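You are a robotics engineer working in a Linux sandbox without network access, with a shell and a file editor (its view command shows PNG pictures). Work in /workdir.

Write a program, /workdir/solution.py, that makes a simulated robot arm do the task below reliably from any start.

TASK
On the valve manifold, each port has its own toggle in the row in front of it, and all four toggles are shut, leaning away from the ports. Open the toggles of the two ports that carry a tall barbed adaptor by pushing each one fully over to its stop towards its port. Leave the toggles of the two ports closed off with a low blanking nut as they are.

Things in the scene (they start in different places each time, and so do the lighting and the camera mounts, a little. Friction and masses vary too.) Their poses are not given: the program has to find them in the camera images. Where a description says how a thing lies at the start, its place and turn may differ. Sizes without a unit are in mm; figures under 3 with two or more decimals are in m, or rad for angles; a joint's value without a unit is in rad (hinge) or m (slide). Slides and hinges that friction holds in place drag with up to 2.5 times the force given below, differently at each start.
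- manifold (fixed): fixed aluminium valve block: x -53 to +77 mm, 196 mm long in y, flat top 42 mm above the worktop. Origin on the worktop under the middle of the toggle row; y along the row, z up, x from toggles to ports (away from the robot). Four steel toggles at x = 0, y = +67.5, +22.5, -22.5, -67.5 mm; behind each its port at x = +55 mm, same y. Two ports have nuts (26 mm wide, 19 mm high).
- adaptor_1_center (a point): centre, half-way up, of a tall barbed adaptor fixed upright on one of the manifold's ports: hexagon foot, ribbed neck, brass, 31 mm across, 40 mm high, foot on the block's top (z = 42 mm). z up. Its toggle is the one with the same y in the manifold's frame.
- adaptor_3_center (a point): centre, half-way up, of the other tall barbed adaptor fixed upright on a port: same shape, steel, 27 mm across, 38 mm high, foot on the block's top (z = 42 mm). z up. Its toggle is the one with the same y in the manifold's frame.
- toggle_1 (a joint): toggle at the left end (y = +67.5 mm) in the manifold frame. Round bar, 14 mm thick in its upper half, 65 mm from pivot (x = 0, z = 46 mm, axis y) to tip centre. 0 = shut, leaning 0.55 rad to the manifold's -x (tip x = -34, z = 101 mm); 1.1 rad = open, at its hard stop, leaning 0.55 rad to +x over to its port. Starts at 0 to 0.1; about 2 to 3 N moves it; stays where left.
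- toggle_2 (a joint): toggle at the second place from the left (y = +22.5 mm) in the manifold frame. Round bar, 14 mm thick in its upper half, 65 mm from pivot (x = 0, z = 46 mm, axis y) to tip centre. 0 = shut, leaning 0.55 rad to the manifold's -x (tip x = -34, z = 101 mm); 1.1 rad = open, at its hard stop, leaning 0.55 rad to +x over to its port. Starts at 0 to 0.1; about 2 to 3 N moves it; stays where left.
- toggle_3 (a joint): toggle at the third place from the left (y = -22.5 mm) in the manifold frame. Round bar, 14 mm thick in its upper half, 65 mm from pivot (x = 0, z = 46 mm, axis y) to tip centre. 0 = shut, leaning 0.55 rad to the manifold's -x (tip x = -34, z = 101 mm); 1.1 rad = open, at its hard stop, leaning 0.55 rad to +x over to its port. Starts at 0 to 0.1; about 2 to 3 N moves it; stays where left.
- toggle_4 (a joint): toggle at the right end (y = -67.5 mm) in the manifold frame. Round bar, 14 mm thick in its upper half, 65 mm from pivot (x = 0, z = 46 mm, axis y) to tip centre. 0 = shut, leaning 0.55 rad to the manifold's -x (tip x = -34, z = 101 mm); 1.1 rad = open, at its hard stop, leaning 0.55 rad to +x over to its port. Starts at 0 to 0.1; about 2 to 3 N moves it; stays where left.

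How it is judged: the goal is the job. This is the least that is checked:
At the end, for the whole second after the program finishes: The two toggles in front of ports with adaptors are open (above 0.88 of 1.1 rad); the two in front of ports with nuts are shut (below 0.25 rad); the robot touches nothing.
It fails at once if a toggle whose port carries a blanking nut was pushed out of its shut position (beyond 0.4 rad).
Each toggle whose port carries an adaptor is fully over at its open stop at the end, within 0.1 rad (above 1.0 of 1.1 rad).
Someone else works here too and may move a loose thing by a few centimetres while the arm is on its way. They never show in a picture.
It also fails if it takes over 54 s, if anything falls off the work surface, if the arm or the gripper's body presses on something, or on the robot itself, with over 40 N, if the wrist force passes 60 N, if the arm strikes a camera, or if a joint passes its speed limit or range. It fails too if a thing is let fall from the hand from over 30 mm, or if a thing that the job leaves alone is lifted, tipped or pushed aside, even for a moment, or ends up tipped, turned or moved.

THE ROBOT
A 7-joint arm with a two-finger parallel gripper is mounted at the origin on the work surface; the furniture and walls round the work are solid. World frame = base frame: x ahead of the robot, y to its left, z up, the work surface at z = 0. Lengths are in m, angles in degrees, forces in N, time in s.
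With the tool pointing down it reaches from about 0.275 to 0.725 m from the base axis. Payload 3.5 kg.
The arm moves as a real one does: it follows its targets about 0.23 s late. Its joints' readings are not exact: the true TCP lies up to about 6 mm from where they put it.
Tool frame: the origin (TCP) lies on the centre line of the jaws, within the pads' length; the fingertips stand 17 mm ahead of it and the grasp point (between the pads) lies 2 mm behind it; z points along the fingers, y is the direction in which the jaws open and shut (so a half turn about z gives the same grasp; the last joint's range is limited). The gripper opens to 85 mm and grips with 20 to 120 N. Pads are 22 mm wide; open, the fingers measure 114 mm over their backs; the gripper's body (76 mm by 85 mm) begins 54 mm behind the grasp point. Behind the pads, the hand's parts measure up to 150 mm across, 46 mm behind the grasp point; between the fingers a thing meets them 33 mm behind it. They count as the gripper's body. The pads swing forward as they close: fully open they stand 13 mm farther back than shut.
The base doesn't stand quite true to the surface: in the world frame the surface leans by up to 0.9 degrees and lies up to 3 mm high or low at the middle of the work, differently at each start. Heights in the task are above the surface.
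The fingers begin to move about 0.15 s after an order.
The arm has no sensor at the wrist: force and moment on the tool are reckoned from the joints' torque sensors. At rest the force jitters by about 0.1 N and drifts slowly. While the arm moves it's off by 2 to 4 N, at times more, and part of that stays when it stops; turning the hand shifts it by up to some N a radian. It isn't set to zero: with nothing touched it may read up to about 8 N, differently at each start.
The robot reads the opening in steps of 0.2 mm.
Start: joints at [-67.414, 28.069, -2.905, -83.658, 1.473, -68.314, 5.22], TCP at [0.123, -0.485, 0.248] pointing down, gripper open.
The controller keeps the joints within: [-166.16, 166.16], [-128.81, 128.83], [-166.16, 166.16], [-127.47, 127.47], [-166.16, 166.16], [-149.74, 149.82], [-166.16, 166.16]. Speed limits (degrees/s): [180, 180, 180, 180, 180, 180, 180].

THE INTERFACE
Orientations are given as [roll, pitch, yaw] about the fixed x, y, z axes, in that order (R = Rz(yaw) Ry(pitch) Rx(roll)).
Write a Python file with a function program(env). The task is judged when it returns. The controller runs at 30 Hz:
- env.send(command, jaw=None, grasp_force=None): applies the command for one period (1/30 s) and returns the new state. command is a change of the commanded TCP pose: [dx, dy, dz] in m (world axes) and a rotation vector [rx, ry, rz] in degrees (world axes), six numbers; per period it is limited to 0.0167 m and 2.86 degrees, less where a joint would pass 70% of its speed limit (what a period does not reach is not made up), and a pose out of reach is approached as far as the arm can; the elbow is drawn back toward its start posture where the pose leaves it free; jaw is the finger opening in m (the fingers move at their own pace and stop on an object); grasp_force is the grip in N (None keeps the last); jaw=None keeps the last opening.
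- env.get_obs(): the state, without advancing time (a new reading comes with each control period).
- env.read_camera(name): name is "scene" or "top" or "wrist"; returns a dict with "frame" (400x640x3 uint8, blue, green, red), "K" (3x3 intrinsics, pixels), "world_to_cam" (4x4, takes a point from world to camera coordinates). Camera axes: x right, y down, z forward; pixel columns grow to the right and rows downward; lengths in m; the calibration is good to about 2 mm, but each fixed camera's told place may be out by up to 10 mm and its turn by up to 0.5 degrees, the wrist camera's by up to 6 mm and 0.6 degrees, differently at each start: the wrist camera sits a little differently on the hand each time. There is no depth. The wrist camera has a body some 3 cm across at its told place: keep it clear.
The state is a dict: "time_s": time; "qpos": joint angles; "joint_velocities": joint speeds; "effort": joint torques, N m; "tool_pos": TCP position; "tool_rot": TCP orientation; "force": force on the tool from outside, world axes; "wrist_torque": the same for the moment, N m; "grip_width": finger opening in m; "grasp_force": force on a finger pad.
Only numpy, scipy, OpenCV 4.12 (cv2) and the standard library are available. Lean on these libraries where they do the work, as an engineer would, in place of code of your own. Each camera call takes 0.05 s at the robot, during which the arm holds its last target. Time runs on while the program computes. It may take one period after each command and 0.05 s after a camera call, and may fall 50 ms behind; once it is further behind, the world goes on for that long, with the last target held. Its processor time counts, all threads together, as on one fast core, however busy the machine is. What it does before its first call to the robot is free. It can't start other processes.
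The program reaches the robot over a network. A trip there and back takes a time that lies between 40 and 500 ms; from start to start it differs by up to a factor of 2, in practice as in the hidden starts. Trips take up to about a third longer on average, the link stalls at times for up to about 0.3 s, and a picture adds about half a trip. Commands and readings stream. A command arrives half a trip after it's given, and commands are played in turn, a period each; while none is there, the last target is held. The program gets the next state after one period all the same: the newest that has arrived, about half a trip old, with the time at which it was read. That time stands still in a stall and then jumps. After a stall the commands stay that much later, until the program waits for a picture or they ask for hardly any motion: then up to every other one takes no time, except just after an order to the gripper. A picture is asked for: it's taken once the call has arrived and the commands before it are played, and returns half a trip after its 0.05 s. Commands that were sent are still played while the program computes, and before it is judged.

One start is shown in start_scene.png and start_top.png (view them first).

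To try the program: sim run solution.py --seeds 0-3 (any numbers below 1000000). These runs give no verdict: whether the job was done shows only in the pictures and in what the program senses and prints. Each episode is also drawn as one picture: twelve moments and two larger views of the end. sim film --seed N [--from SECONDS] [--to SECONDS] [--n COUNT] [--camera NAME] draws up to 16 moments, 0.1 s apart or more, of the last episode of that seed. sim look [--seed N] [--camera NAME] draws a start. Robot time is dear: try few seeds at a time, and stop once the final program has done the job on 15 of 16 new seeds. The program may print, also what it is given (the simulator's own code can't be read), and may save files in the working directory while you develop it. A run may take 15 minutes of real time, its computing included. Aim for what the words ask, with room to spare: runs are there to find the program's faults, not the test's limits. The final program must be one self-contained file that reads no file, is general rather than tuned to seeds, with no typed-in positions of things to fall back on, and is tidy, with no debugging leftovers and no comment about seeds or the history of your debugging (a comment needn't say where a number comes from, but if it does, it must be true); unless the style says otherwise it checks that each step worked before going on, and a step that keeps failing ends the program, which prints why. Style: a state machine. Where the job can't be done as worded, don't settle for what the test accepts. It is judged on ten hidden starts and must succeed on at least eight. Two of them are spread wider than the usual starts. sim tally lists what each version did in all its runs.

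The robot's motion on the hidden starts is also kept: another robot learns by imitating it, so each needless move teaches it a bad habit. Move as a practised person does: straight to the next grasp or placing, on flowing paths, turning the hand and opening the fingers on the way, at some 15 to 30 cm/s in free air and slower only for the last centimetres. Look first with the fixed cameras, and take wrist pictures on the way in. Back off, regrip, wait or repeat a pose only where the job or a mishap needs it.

View /workdir/start_scene.png

View /workdir/start_top.png

```bash
cd /workdir; ls -la; sim --help; sim run --help; sim look --help; sim film --help; nproc; python3 -V
```

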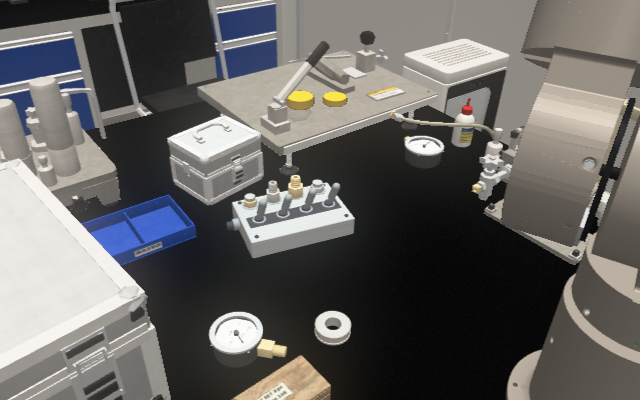

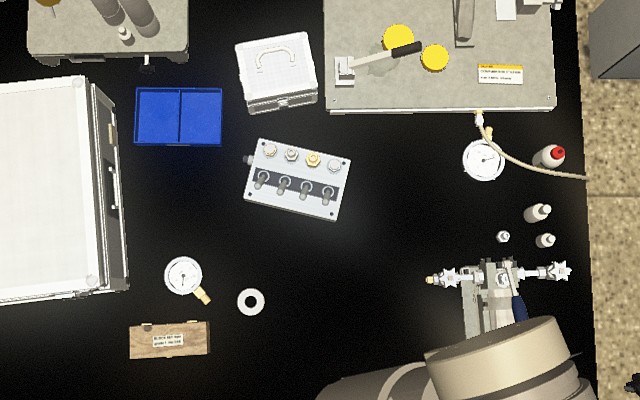

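```text
total 820
drwxr-xr-x  3 agent agent   4096 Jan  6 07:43 .
drwxr-xr-x 23 root  root    4096 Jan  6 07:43 ..
drwxr-xr-x  2 agent agent   4096 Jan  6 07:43 pics
-rw-r--r--  1 agent agent 349097 Jan  1  1970 start_scene.png
-rw-r--r--  1 agent agent 473952 Jan  1  1970 start_top.png
usage: sim [-h] {run,look,film,tally} ...

positional arguments:
  {run,look,film,tally}

options:
  -h, --help            show this help message and exit
usage: sim run [-h] [--seeds SEEDS] [--film] program

positional arguments:
  program

options:
  -h, --help     show this help message and exit
  --seeds SEEDS
  --film
usage: sim look [-h] [--seed SEED] [--camera CAMERA]

options:
  -h, --help       show this help message and exit
  --seed SEED
  --camera CAMERA
usage: sim film [-h] [--seed SEED] [--from START] [--to STOP] [--n N]
                [--camera CAMERA]

options:
  -h, --help       show this help message and exit
  --seed SEED
  --from START
  --to STOP
  --n N
  --camera CAMERA
4
Python 3.13.15
```

```bash
cd /workdir; for s in 0 1 2; do sim look --seed $s; done; sim look --seed 0 --camera wrist; ls pics
cat > cap.py <<'E'
import numpy as np, pickle, os, time
def program(env):
    o=env.get_obs(); print(o)
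    d={'obs':o}
    for n in ('scene','top','wrist'):
        d[n]=env.read_camera(n); print(n,d[n]['K'],d[n]['world_to_cam'],np.linalg.inv(d[n]['world_to_cam'])[:3,3], env.get_obs()['time_s'])
    os.makedirs('caps',exist_ok=True)
    pickle.dump(d,open('caps/%d.pkl'%time.time_ns(),'wb'))
E
sim run cap.py --seeds 0; ls caps
```

```text
picture: /workdir/pics/look_1.png
picture: /workdir/pics/look_2.png
picture: /workdir/pics/look_3.png
picture: /workdir/pics/look_4.png
look_1.png
look_2.png
look_3.png
look_4.png
seed 0: ran (1.67 s)
  peaks (forces smoothed over 0.04 s; joint_speed as a share of its limit): {'wrist_N': 0.26, 'joint_speed': 0.0}
  printed:
    {'time_s': 0.0, 'qpos': array([-67.40810794,  28.51638673,  -2.80208299, -84.03044932,
             1.53151394, -68.31227629,   5.21977944]), 'joint_velocities': array([-0.11545172,  0.22108836, -0.00777715, -0.16362966,  0.09740707,
            0.22059325,  0.03911213]), 'effort': array([ -2.25677832, -67.35039566,  -9.4902118 ,  25.80250501,
            -3.40688071,   0.8987858 ,   0.17205469]), 'tool_pos': array([ 0.12301618, -0.48081505,  0.2422287 ]), 'tool_rot': array([-179.99780606,    0.82754925,  -75.67597166]), 'force': array([ 2.70115818,  3.57518819, -5.8853262 ]), 'wrist_torque': array([ 0.59299776, -0.18721464,  0.15630318]), 'grasp_force': 0.0, 'grip_width': 0.085324}
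    scene [[544.35605778   0.         322.13721027]
     [  0.         544.35605778 199.46260805]
     [  0.           0.           1.        ]] [[-0.62815694 -0.77749463 -0.03034735  0.35285745]
     [-0.42745336  0.37741453 -0.82148761  0.25432837]
     [ 0.65015574 -0.50305107 -0.56941825  0.68733483]
     [ 0.          0.          0.          1.        ]] [-0.11651131  0.52412207  0.61101689] 0.0917
    top [[673.22807076   0.         316.31263982]
     [  0.         673.22807076 193.23634684]
     [  0.           0.           1.        ]] [[-2.25726626e-04 -9.99978992e-01 -6.47798658e-03  7.71570882e-02]
     [-9.88041068e-01  1.22186838e-03 -1.54186108e-01  5.46165066e-01]
     [ 1.54190784e-01  6.36571287e-03 -9.88020587e-01  1.30133659e+00]
     [ 0.00000000e+00  0.00000000e+00  0.00000000e+00  1.00000000e+00]] [0.33899682 0.06820419 1.37045823] 0.2083
    wrist [[287.78563457   0.         322.10707823]
     [  0.         287.78563457 193.73519646]
     [  0.           0.           1.        ]] [[-9.69000848e-01 -2.47057157e-01  3.42081624e-04 -1.37723046e-03]
     [-2.32228225e-01  9.11309956e-01  3.39976787e-01  4.22580484e-01]
     [-8.43054408e-02  3.29358354e-01 -9.40433765e-01  5.43294045e-01]
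     [ 0.00000000e+00  0.00000000e+00  0.00000000e+00  1.00000000e+00]] [ 0.14260322 -0.56438049  0.36726498] 0.35
1 run
1799221501416006179.pkl
```

View /workdir/pics/look_1.png

View /workdir/pics/look_2.png

View /workdir/pics/look_4.png

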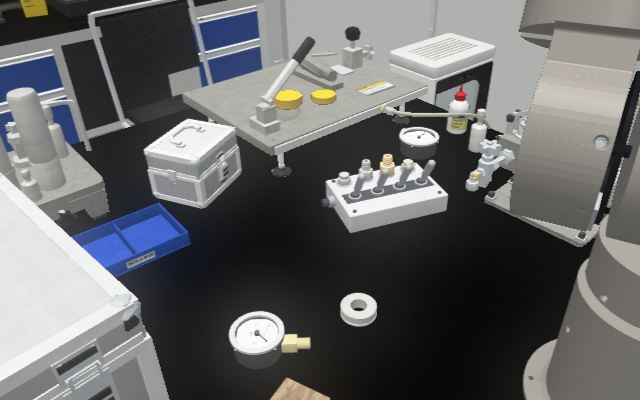

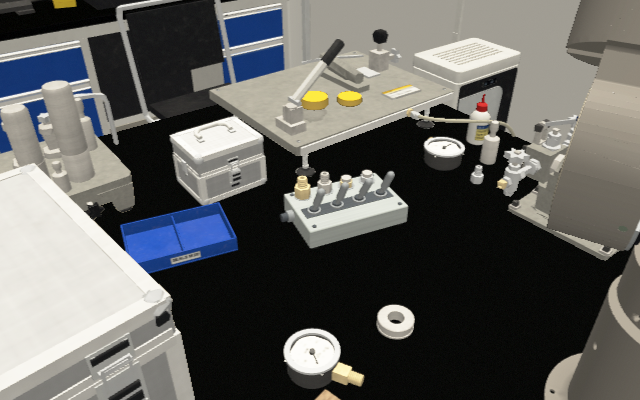

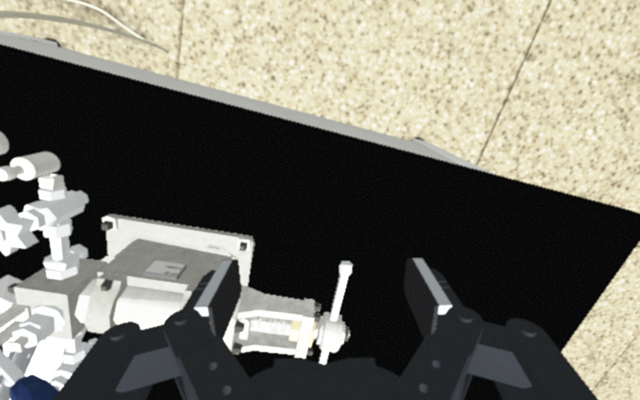

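```bash
cd /workdir; sed -i 's/; print(o)//; s/; print(n,.*//' cap.py; sim run cap.py --seeds 1-11 | tail -3; ls caps
cat > v.py <<'E'
import pickle,glob,cv2,numpy as np
D=[pickle.load(open(f,'rb')) for f in sorted(glob.glob('caps/*.pkl'))]
for n in('top','scene'):
    cv2.imwrite('m_%s.png'%n,np.vstack([np.hstack([d[n]['frame'] for d in D[i:i+3]]) for i in range(0,12,3)]))
from scipy.spatial.transform import Rotation as R
np.set_printoptions(precision=4,suppress=True)
for d in D:
    o=d['obs'];T=np.eye(4);T[:3,:3]=R.from_euler('xyz',o['tool_rot'],degrees=True).as_matrix();T[:3,3]=o['tool_pos']
    C=np.linalg.inv(T)@np.linalg.inv(d['wrist']['world_to_cam'])
    print(o['tool_pos'],o['tool_rot'],C[:3,3],C[:3,2],C[:3,0],np.linalg.inv(d['top']['world_to_cam'])[:3,3],np.linalg.inv(d['scene']['world_to_cam'])[:3,3])
E
python3 v.py
```

View /workdir/m_top.png

View /workdir/m_scene.png

```text
seed 11: ran (1.67 s)
  peaks (forces smoothed over 0.04 s; joint_speed as a share of its limit): {'wrist_N': 0.06, 'joint_speed': 0.0}
11 run
1799221501416006179.pkl
1799221522690113255.pkl
1799221522758257124.pkl
1799221523636876982.pkl
1799221523907235216.pkl
1799221526671960203.pkl
1799221527154302718.pkl
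1799221527832470223.pkl
1799221528028468573.pkl
1799221530200409977.pkl
1799221530901682418.pkl
1799221531332667567.pkl
[ 0.123  -0.4808  0.2422] [-179.9978    0.8275  -75.676 ] [ 0.084   0.0017 -0.1263] [-0.3264  0.0002  0.9452] [-0.0004  1.     -0.0004] [0.339  0.0682 1.3705] [-0.1165  0.5241  0.611 ]
[ 0.1244 -0.4843  0.248 ] [-179.8982    0.0236  -75.6667] [ 0.084   0.0016 -0.1262] [-0.3264  0.0002  0.9452] [-0.0002  1.     -0.0003] [0.3196 0.0465 1.3921] [-0.1242  0.5258  0.6115]
[ 0.1239 -0.4836  0.2442] [-179.9662    0.4662  -75.6851] [ 0.084   0.0017 -0.1262] [-0.3264  0.0002  0.9452] [-0.0003  1.     -0.0004] [0.3504 0.0716 1.3622] [-0.0912  0.5493  0.6103]
[ 0.1245 -0.4843  0.248 ] [-179.8947    0.0231  -75.6585] [ 0.084   0.0016 -0.1262] [-0.3264  0.0002  0.9452] [-0.0002  1.     -0.0003] [0.3174 0.0549 1.382 ] [-0.1208  0.5421  0.6036]
[ 0.1239 -0.4836  0.2441] [-179.9649    0.4674  -75.6815] [ 0.084   0.0017 -0.1262] [-0.3264  0.0002  0.9452] [-0.0003  1.     -0.0004] [0.3481 0.0727 1.3594] [-0.1006  0.5566  0.6354]
[ 0.1232 -0.4816  0.2461] [-179.9395    0.3876  -75.6911] [ 0.084   0.0016 -0.1262] [-0.3265  0.0002  0.9452] [-0.0002  1.     -0.0003] [0.3318 0.0474 1.392 ] [-0.0913  0.5594  0.6401]
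[ 0.1233 -0.4815  0.246 ] [-179.9359    0.3906  -75.6761] [ 0.084   0.0016 -0.1262] [-0.3265  0.0002  0.9452] [-0.0002  1.     -0.0003] [0.3112 0.05   1.3865] [-0.1096  0.5519  0.6108]
[ 0.1234 -0.4815  0.246 ] [-179.9337    0.3901  -75.6699] [ 0.084   0.0016 -0.1262] [-0.3265  0.0002  0.9452] [-0.0002  1.     -0.0003] [0.3236 0.0621 1.3567] [-0.1352  0.5318  0.6026]
[ 0.1243 -0.4844  0.248 ] [-179.9006    0.0222  -75.6792] [ 0.084   0.0016 -0.1262] [-0.3265  0.0002  0.9452] [-0.0002  1.     -0.0003] [0.3182 0.0745 1.3832] [-0.1263  0.5495  0.6252]
[ 0.1231 -0.4816  0.2461] [-179.9395    0.3849  -75.6938] [ 0.084   0.0016 -0.1262] [-0.3265  0.0002  0.9452] [-0.0003  1.     -0.0003] [0.3242 0.0727 1.3895] [-0.1159  0.5665  0.6055]
[ 0.1229 -0.4808  0.2422] [179.9997   0.8266 -75.6854] [ 0.084   0.0017 -0.1263] [-0.3264  0.0002  0.9452] [-0.0004  1.     -0.0004] [0.3393 0.0535 1.3947] [-0.1237  0.5505  0.6131]
[ 0.1233 -0.4816  0.2461] [-179.9346    0.3845  -75.6791] [ 0.084   0.0016 -0.1262] [-0.3265  0.0002  0.9452] [-0.0003  1.     -0.0003] [0.303  0.0727 1.3555] [-0.1337  0.5571  0.6132]
```

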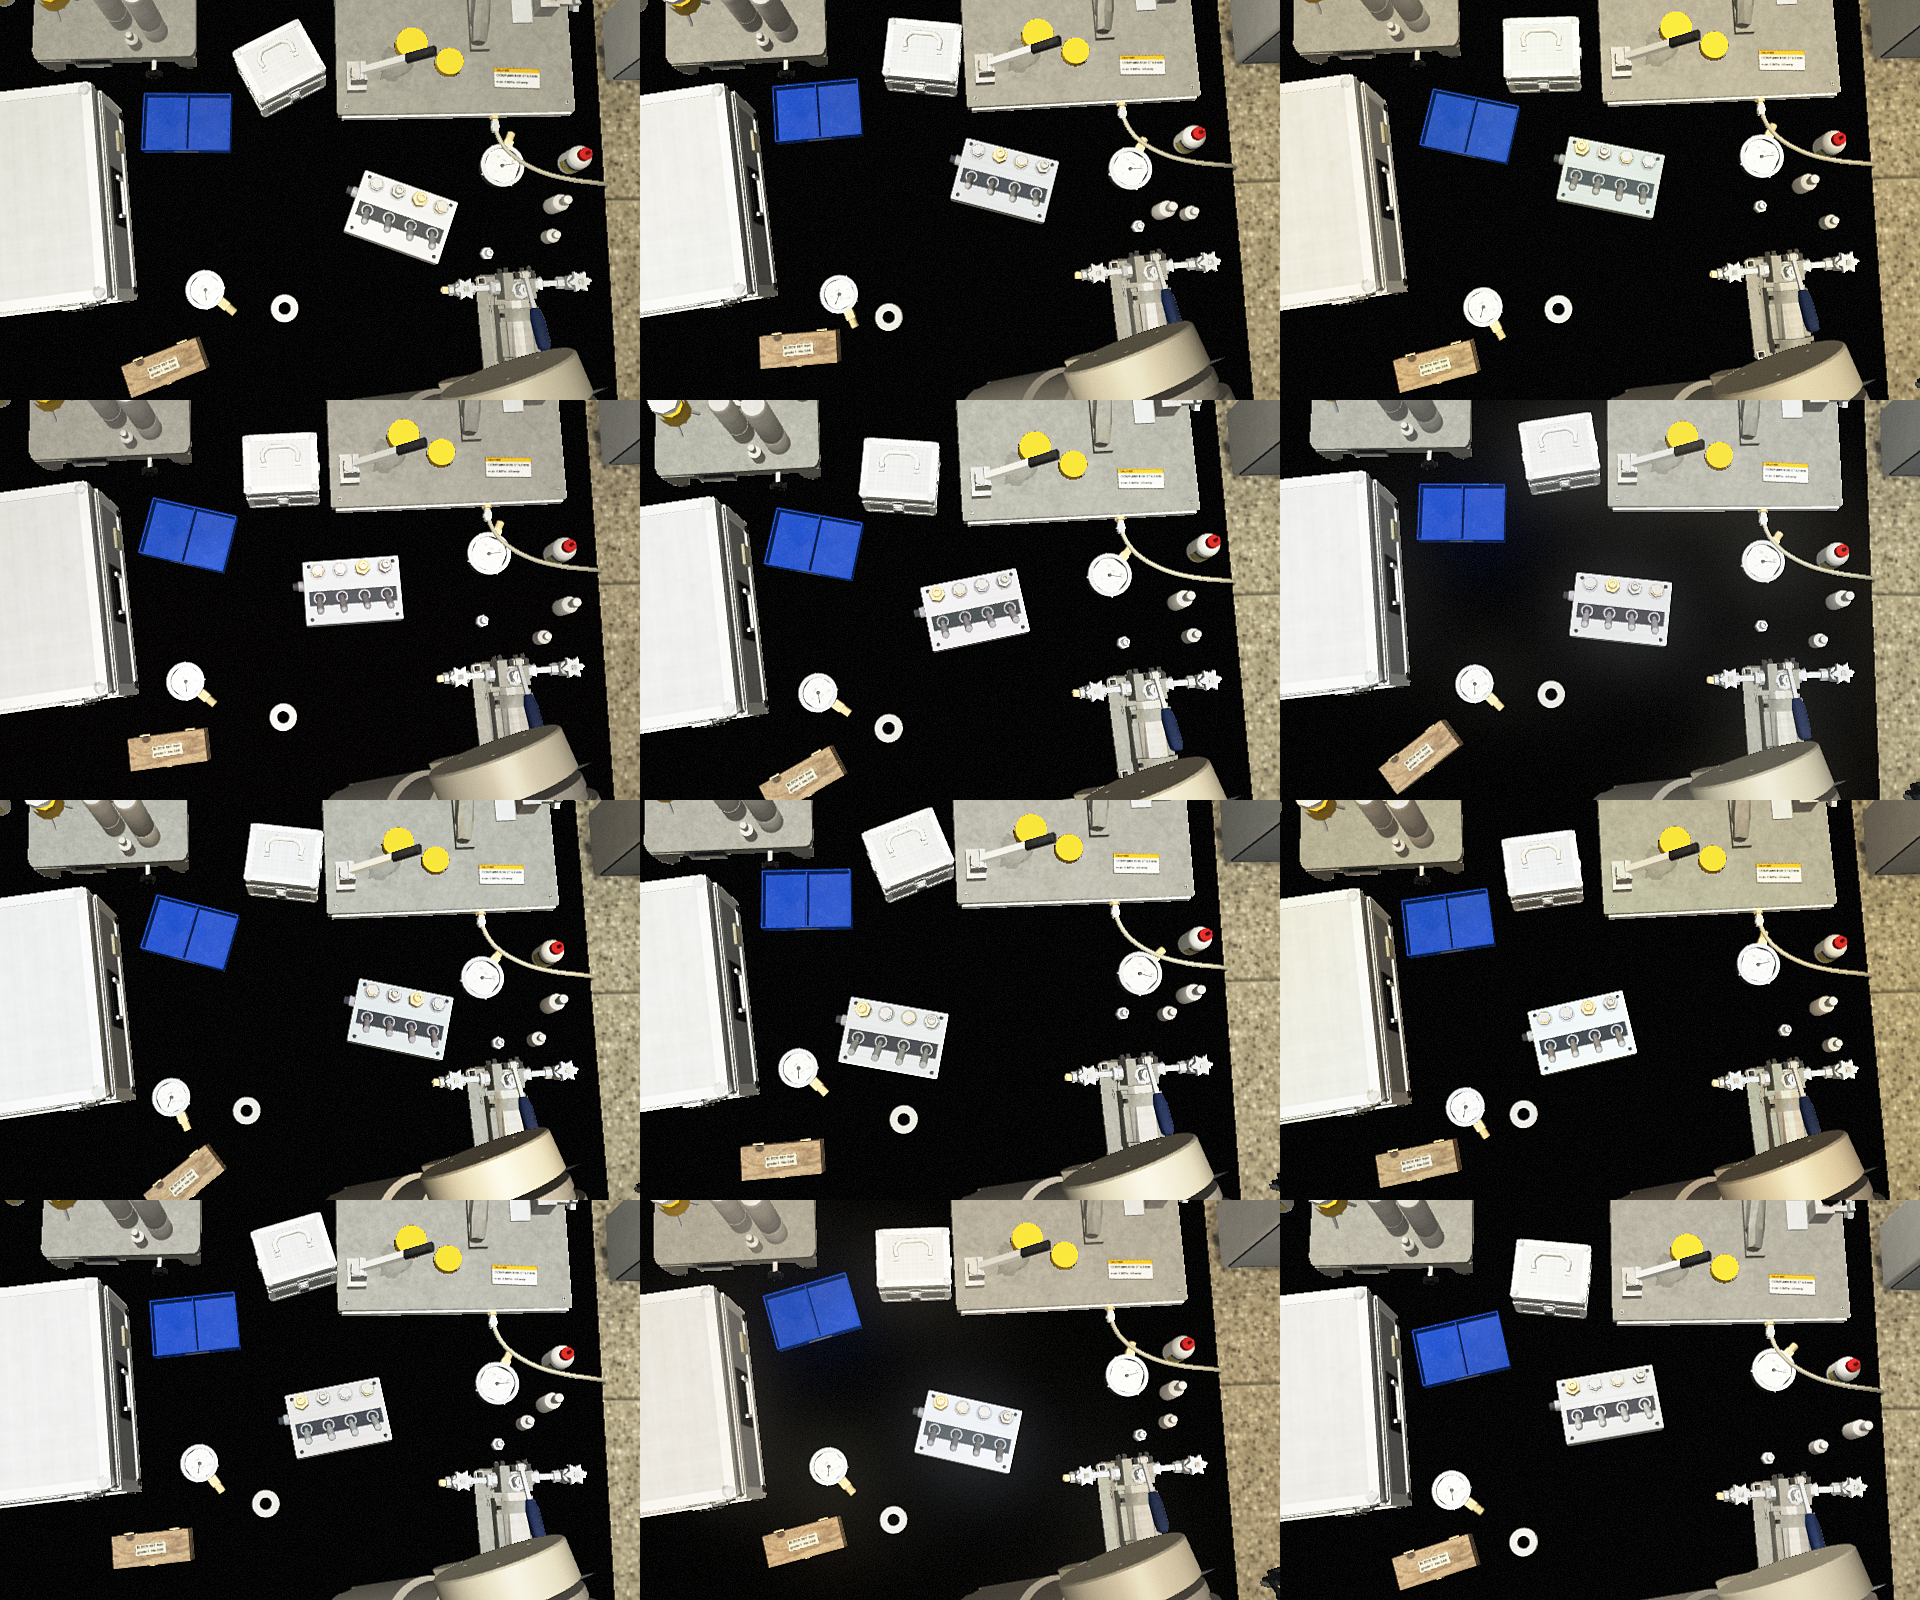

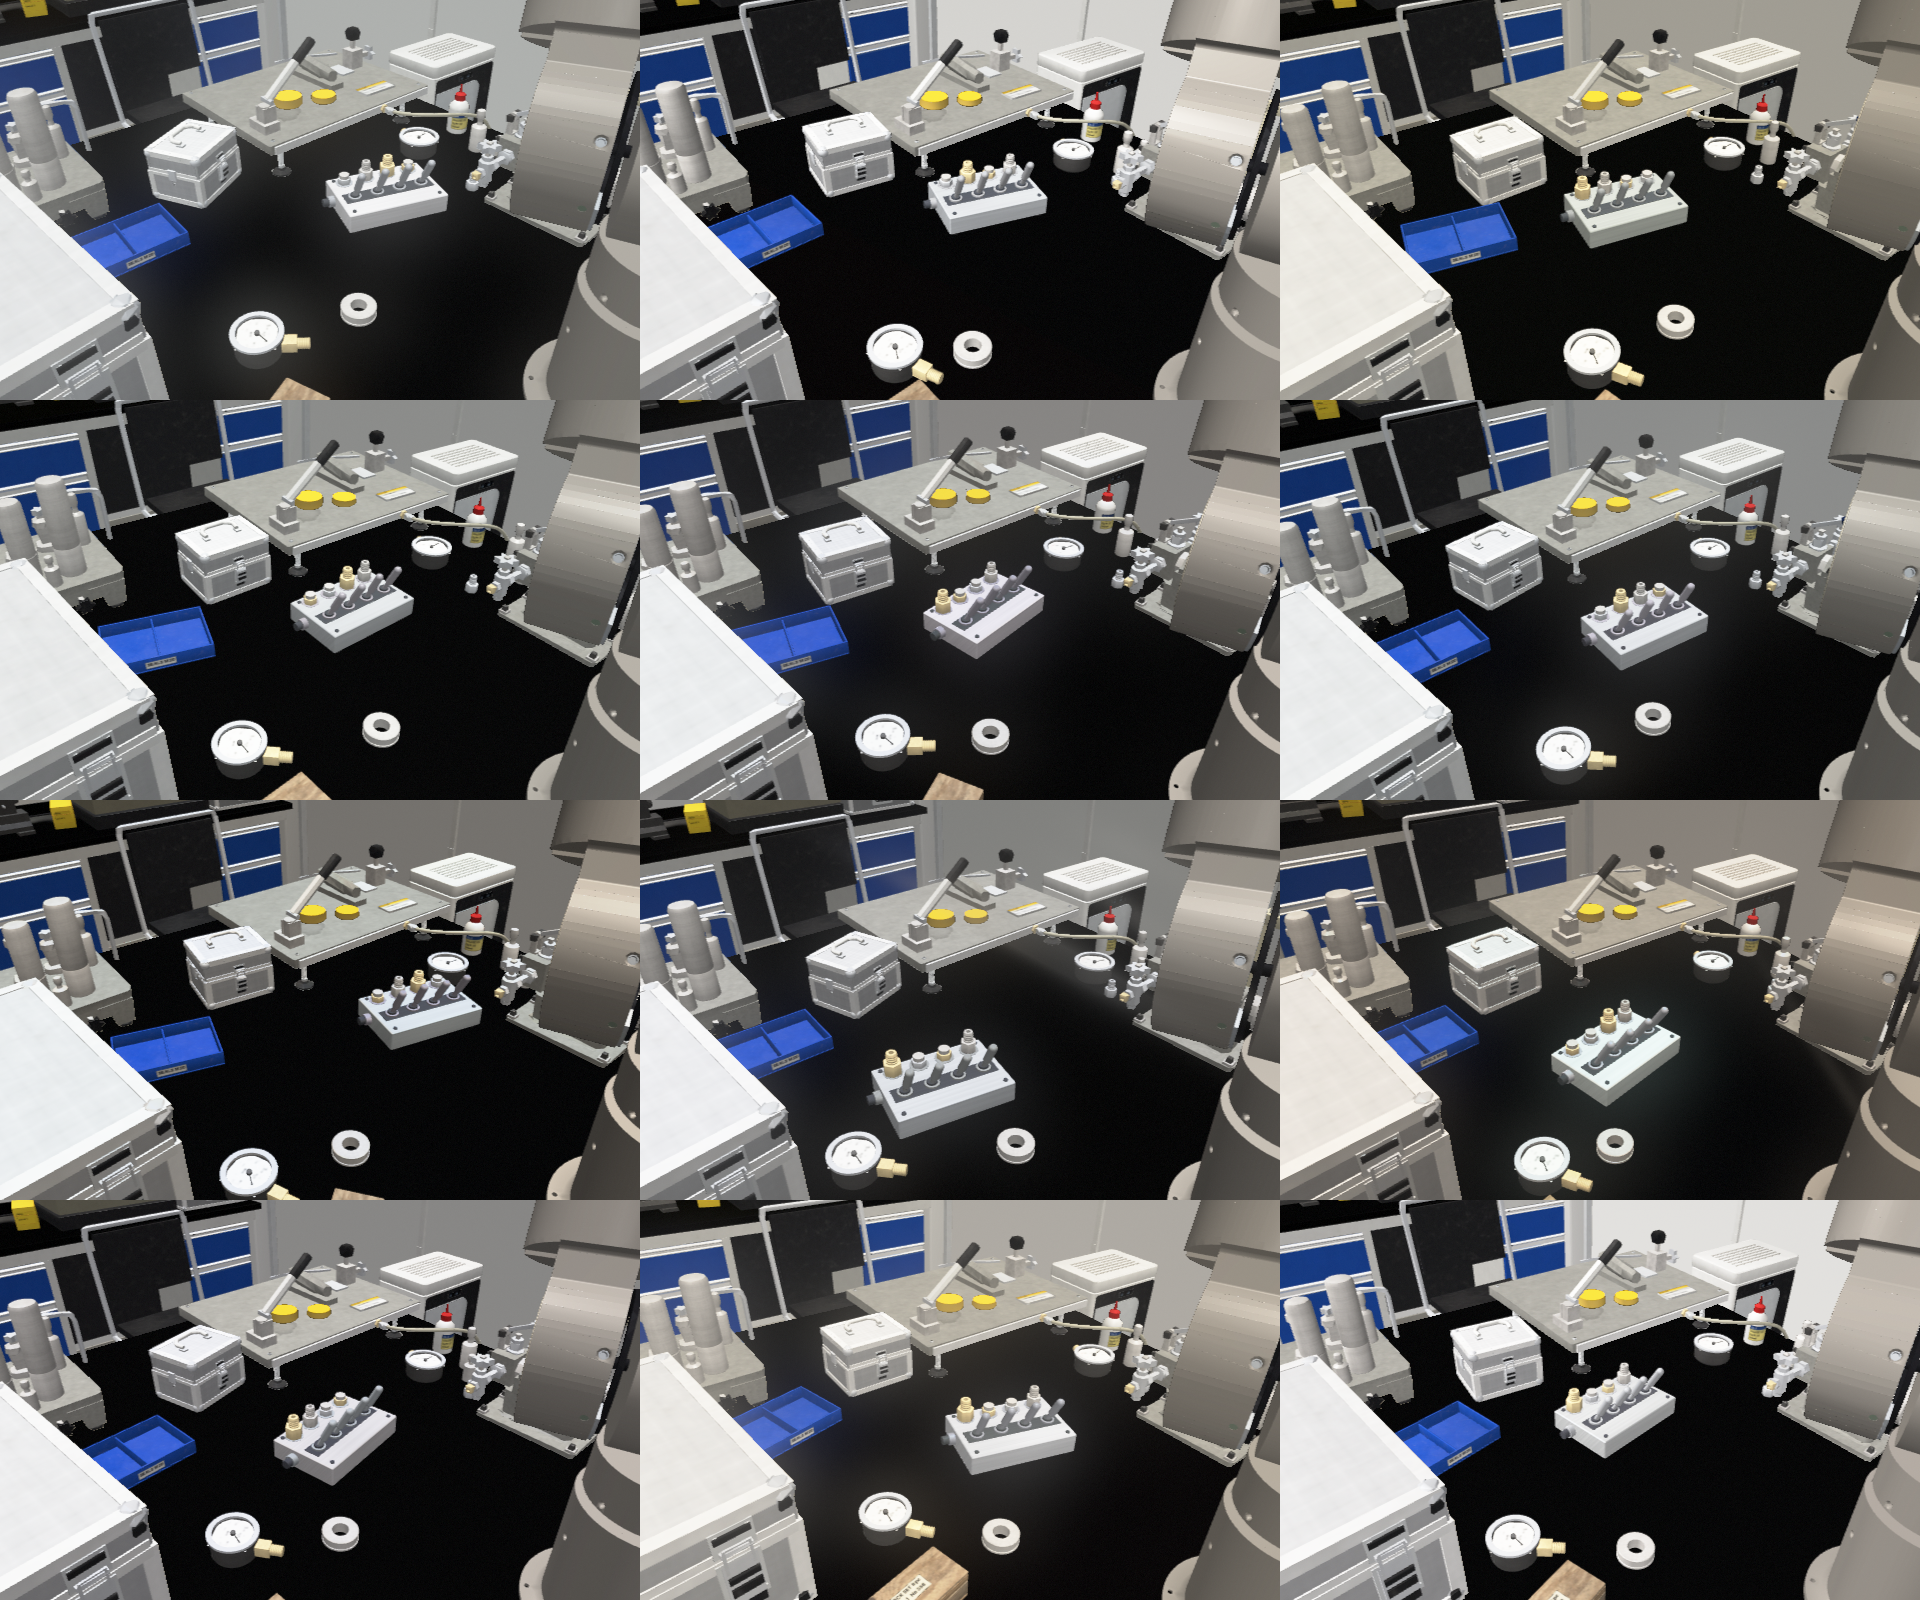

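```bash
cd /workdir; cat > vis0.py <<'E'
import numpy as np, cv2
from scipy.spatial.transform import Rotation
TOP=0.042
def project(cam,P):
    c=np.asarray(P)@cam['world_to_cam'][:3,:3].T+cam['world_to_cam'][:3,3]
    p=c@cam['K'].T
    return p[...,:2]/p[...,2:]
def pose(x,y,yaw,z=0):
    T=np.eye(4);T[:3,:3]=Rotation.from_euler('z',yaw).as_matrix();T[:3,3]=x,y,z;return T
def ap(T,P): return np.asarray(P)@T[:3,:3].T+T[:3,3]
def find(cam):
    st=0.003
    xs=np.arange(0.15,0.9,st);ys=np.arange(-0.5,0.5,st)
    X,Y=np.meshgrid(xs,ys,indexing='ij')
    uv=project(cam,np.stack([X,Y,np.full_like(X,TOP)],-1)).astype(np.float32)
    g=cv2.remap(cv2.cvtColor(cam['frame'],cv2.COLOR_BGR2GRAY),uv,None,cv2.INTER_LINEAR).astype(np.float32)
    r=np.arange(-50,51)*st;U,V=np.meshgrid(r,r,indexing='ij')
    best=(-1,)
    for yaw in np.radians(np.arange(-60,61,4)):
        x=np.cos(yaw)*U+np.sin(yaw)*V;y=-np.sin(yaw)*U+np.cos(yaw)*V
        t=((x>-.053)&(x<.077)&(abs(y)<.098))*1.0
        t[(abs(x)<.016)&(abs(y)<.09)]=.35
        m=cv2.matchTemplate(g,t.astype(np.float32),cv2.TM_CCOEFF_NORMED)
        _,s,_,(j,i)=cv2.minMaxLoc(m)
        if s>best[0]:best=(s,xs[i+50],ys[j+50],yaw)
    return best
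E
cat > v.py <<'E'
import pickle,glob,time
from vis0 import *
D=[pickle.load(open(f,'rb')) for f in sorted(glob.glob('caps/*.pkl'))]
out=[]
for d in D:
    t=time.time();b=find(d['top']);print(np.round(b,3),time.time()-t)
    T=pose(*b[1:]);row=[]
    for n in('top','scene'):
        c=project(d[n],ap(T,[.012,0,.05]))
        row.append(cv2.resize(cv2.getRectSubPix(d[n]['frame'],(160,120),tuple(map(float,np.round(c)+.5))),None,fx=3,fy=3,interpolation=cv2.INTER_CUBIC))
    out.append(np.hstack(row))
cv2.imwrite('m.png',np.vstack([np.hstack(out[i:i+2]) for i in range(0,8,2)]))
E
python3 v.py
```

View /workdir/m.png

```text
[ 0.926  0.489 -0.086 -0.349] 0.033875465393066406
[ 0.962  0.546 -0.029 -0.279] 0.028494596481323242
[ 0.962  0.528  0.04  -0.209] 0.028940677642822266
[ 0.957  0.519 -0.011  0.07 ] 0.02773427963256836
[0.95  0.501 0.022 0.14 ] 0.027601957321166992
[ 0.94   0.477  0.007 -0.07 ] 0.027395009994506836
[ 0.849  0.468 -0.101 -0.209] 0.02732110023498535
[ 0.897  0.42   0.166 -0.209] 0.027085304260253906
[0.929 0.45  0.079 0.209] 0.0278170108795166
[0.944 0.48  0.034 0.209] 0.0277559757232666
[ 0.944  0.438  0.028 -0.279] 0.02844524383544922
[0.947 0.507 0.04  0.209] 0.028343677520751953
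```

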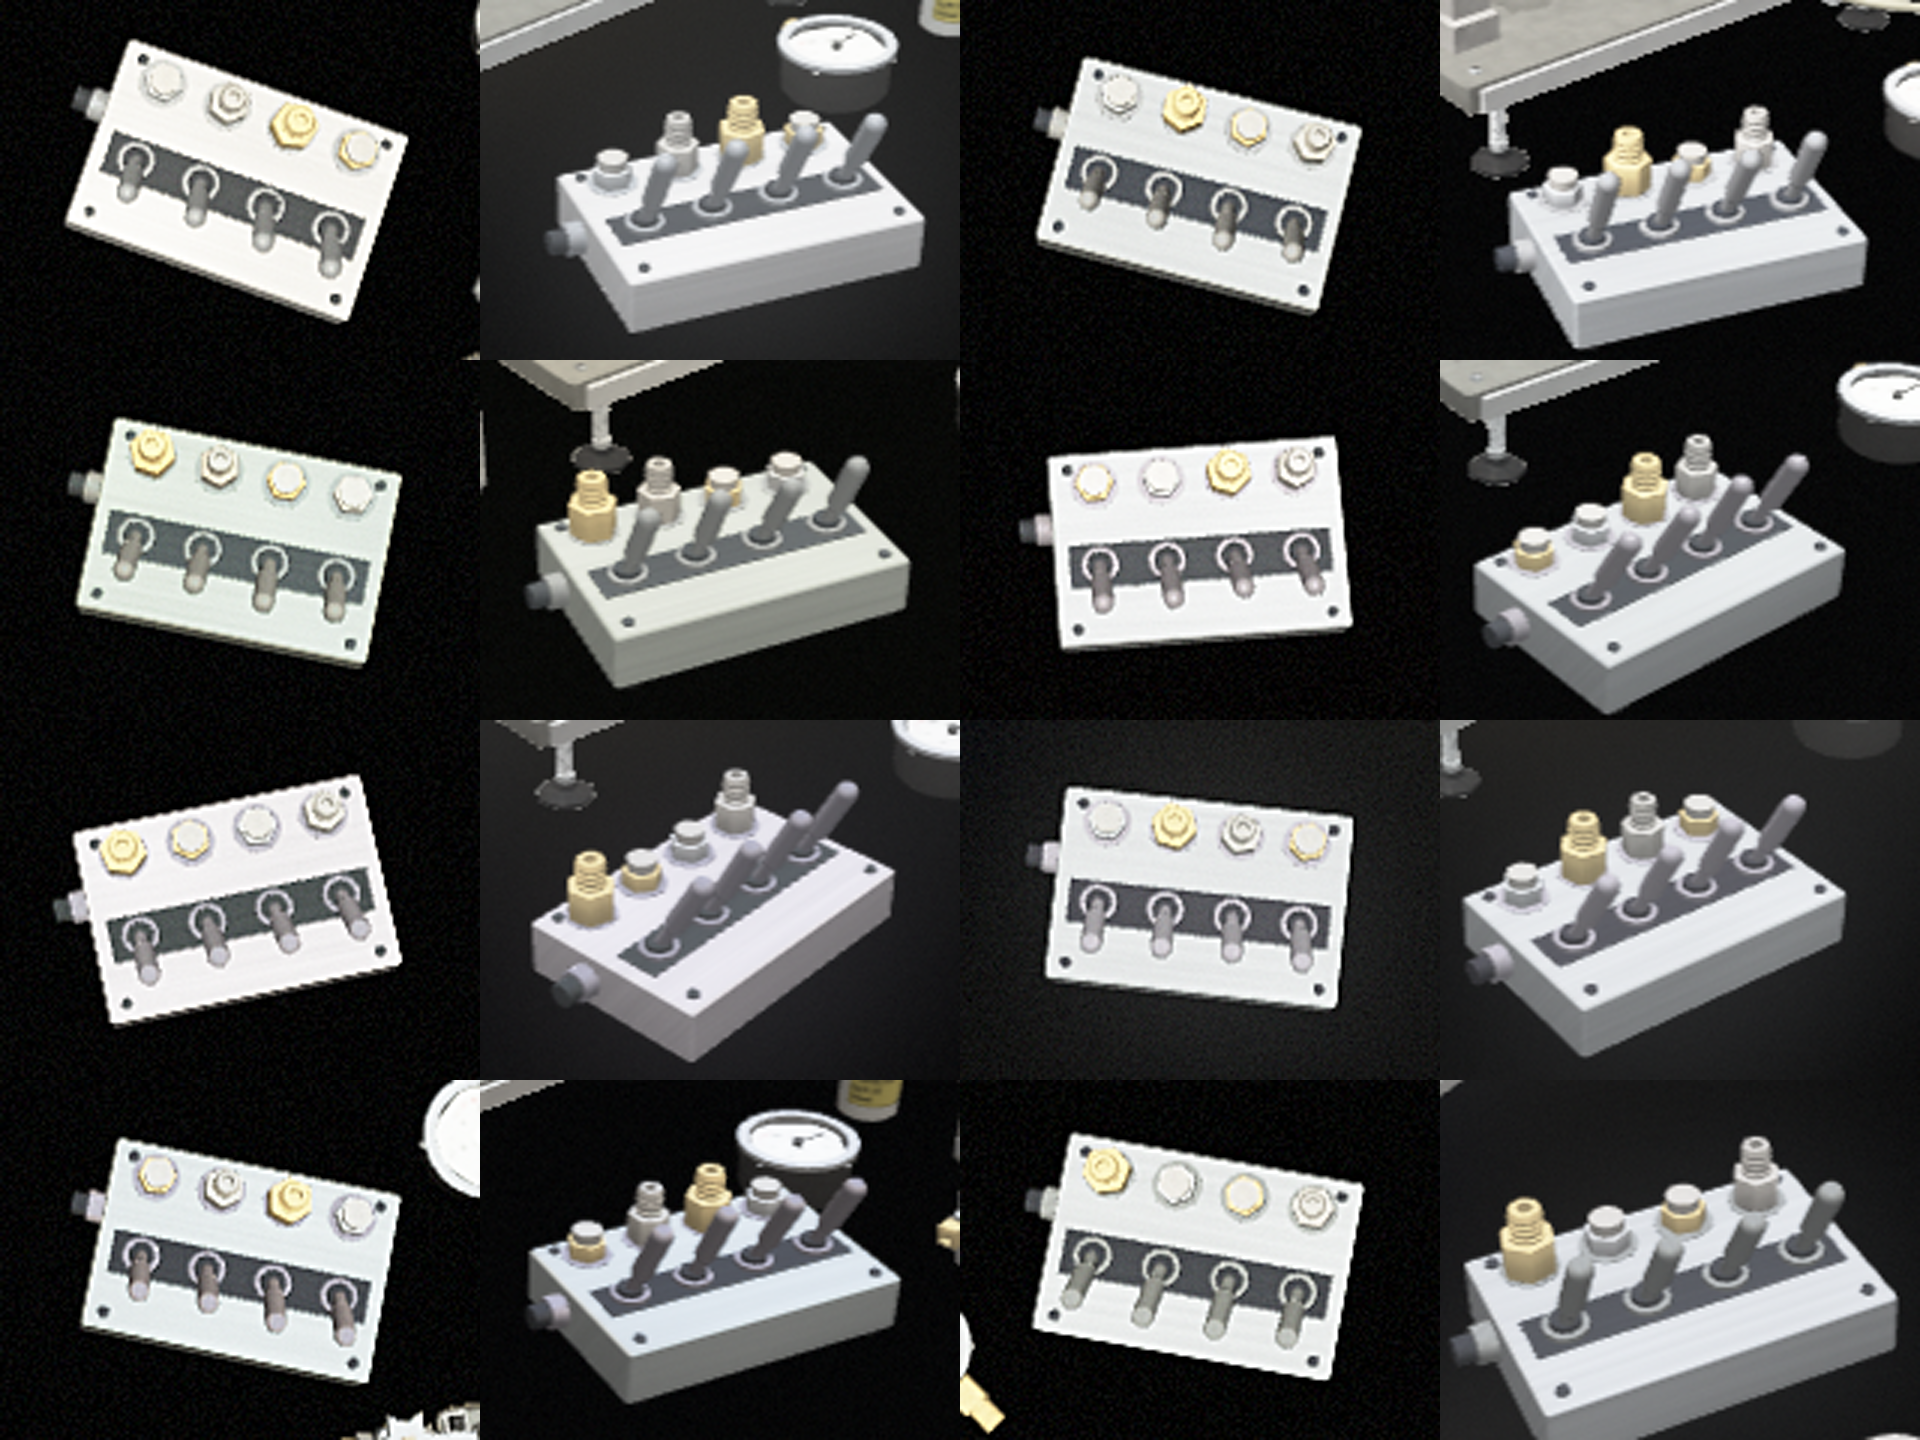

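```bash
cd /workdir; cat vis0.py > hov.py; cat >> hov.py <<'E'
import pickle,os,time
def program(env):
    o=env.get_obs();d={n:env.read_camera(n) for n in('top','scene','wrist')}
    b=find(d['top']);T=pose(*b[1:]);d['T']=T;log=[];d['w']=[]
    p=o['tool_pos'].copy();R=Rotation.from_euler('xyz',o['tool_rot'],degrees=True)
    Rg=Rotation.from_euler('xyz',[np.pi,0,b[3]])
    def go(q,dur,wait=25):
        nonlocal p,R
        n=int(dur*30);s=np.linspace(0,1,n+1);s=np.diff(s**3*(10-15*s+6*s*s));rv=(Rg*R.inv()).as_rotvec(degrees=True);dp=q-p
        for k in list(s)+[0]*wait:
            p=p+dp*k
            log.append((p,env.send(np.r_[dp*k,rv*k],jaw=0.0,grasp_force=40)))
        R=Rg
        c=env.read_camera('wrist');o=env.get_obs();d['w'].append((c,o));print(np.round(q,4),np.round(o['tool_pos']-q,4),np.round(o['tool_rot'],2),np.round(o['qpos']),np.round(o['force'],1),o['grip_width'],o['time_s'])
    go(ap(T,[-.07,0,.25]),3.5)
    go(ap(T,[-.07,0,.19]),1)
    go(ap(T,[-.07,0.0225,.15]),1)
    go(ap(T,[-.07,0.0675,.11]),1)
    d['log']=log
    os.makedirs('hov',exist_ok=True);pickle.dump(d,open('hov/%d.pkl'%time.time_ns(),'wb'))
E
sim run hov.py --seeds 0-1
cat > v2.py <<'E'
import pickle,glob,cv2,numpy as np
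D=[pickle.load(open(f,'rb')) for f in sorted(glob.glob('hov/*.pkl'))]
cv2.imwrite('m.png',np.hstack([np.vstack([w[0]['frame'] for w in d['w']]) for d in D]))
E
python3 v2.py; ls pics
```

View /workdir/m.png

```text
seed 0: stopped at 2.33 s: the force at the wrist passed 60 N (2.33 s)
  peaks (forces smoothed over 0.04 s; joint_speed as a share of its limit): {'wrist_N': 62.54, 'joint_speed': 0.22}
seed 1: ran (12.02 s)
  peaks (forces smoothed over 0.04 s; joint_speed as a share of its limit): {'wrist_N': 0.67, 'joint_speed': 0.23}
  printed:
    [0.4595 0.0546 0.25  ] [-0.0008 -0.0009  0.0041] [179.97  -0.46 -12.05] [  9.  20.   6. -95.  -3. -65.  28.] [ 1.   2.  -2.6] 0.0 4.8083
    [0.4595 0.0546 0.19  ] [-0.0005 -0.0009  0.0041] [179.99  -0.5  -12.05] [ 14.  26.  -1. -98.   0. -56.  26.] [ 0.9  2.  -0.8] 0.0 6.775
    [0.4642 0.0766 0.15  ] [-0.0006 -0.0009  0.0041] [179.98  -0.49 -12.06] [ 19.  31.  -4. -98.   2. -51.  26.] [2.6 0.9 0.2] 0.0 8.7333
    [0.4736 0.1206 0.11  ] [-0.0006 -0.0009  0.0041] [179.99  -0.49 -12.06] [ 24.  37.  -4. -96.   3. -47.  31.] [ 2.1  0.5 -1.2] 0.0 10.7083
seed 0 drawn, picture: /workdir/pics/film_14_0.png
seed 1 drawn, picture: /workdir/pics/film_14_1.png
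2 run
film_14_0.png
film_14_1.png
look_1.png
look_2.png
look_3.png
look_4.png
```

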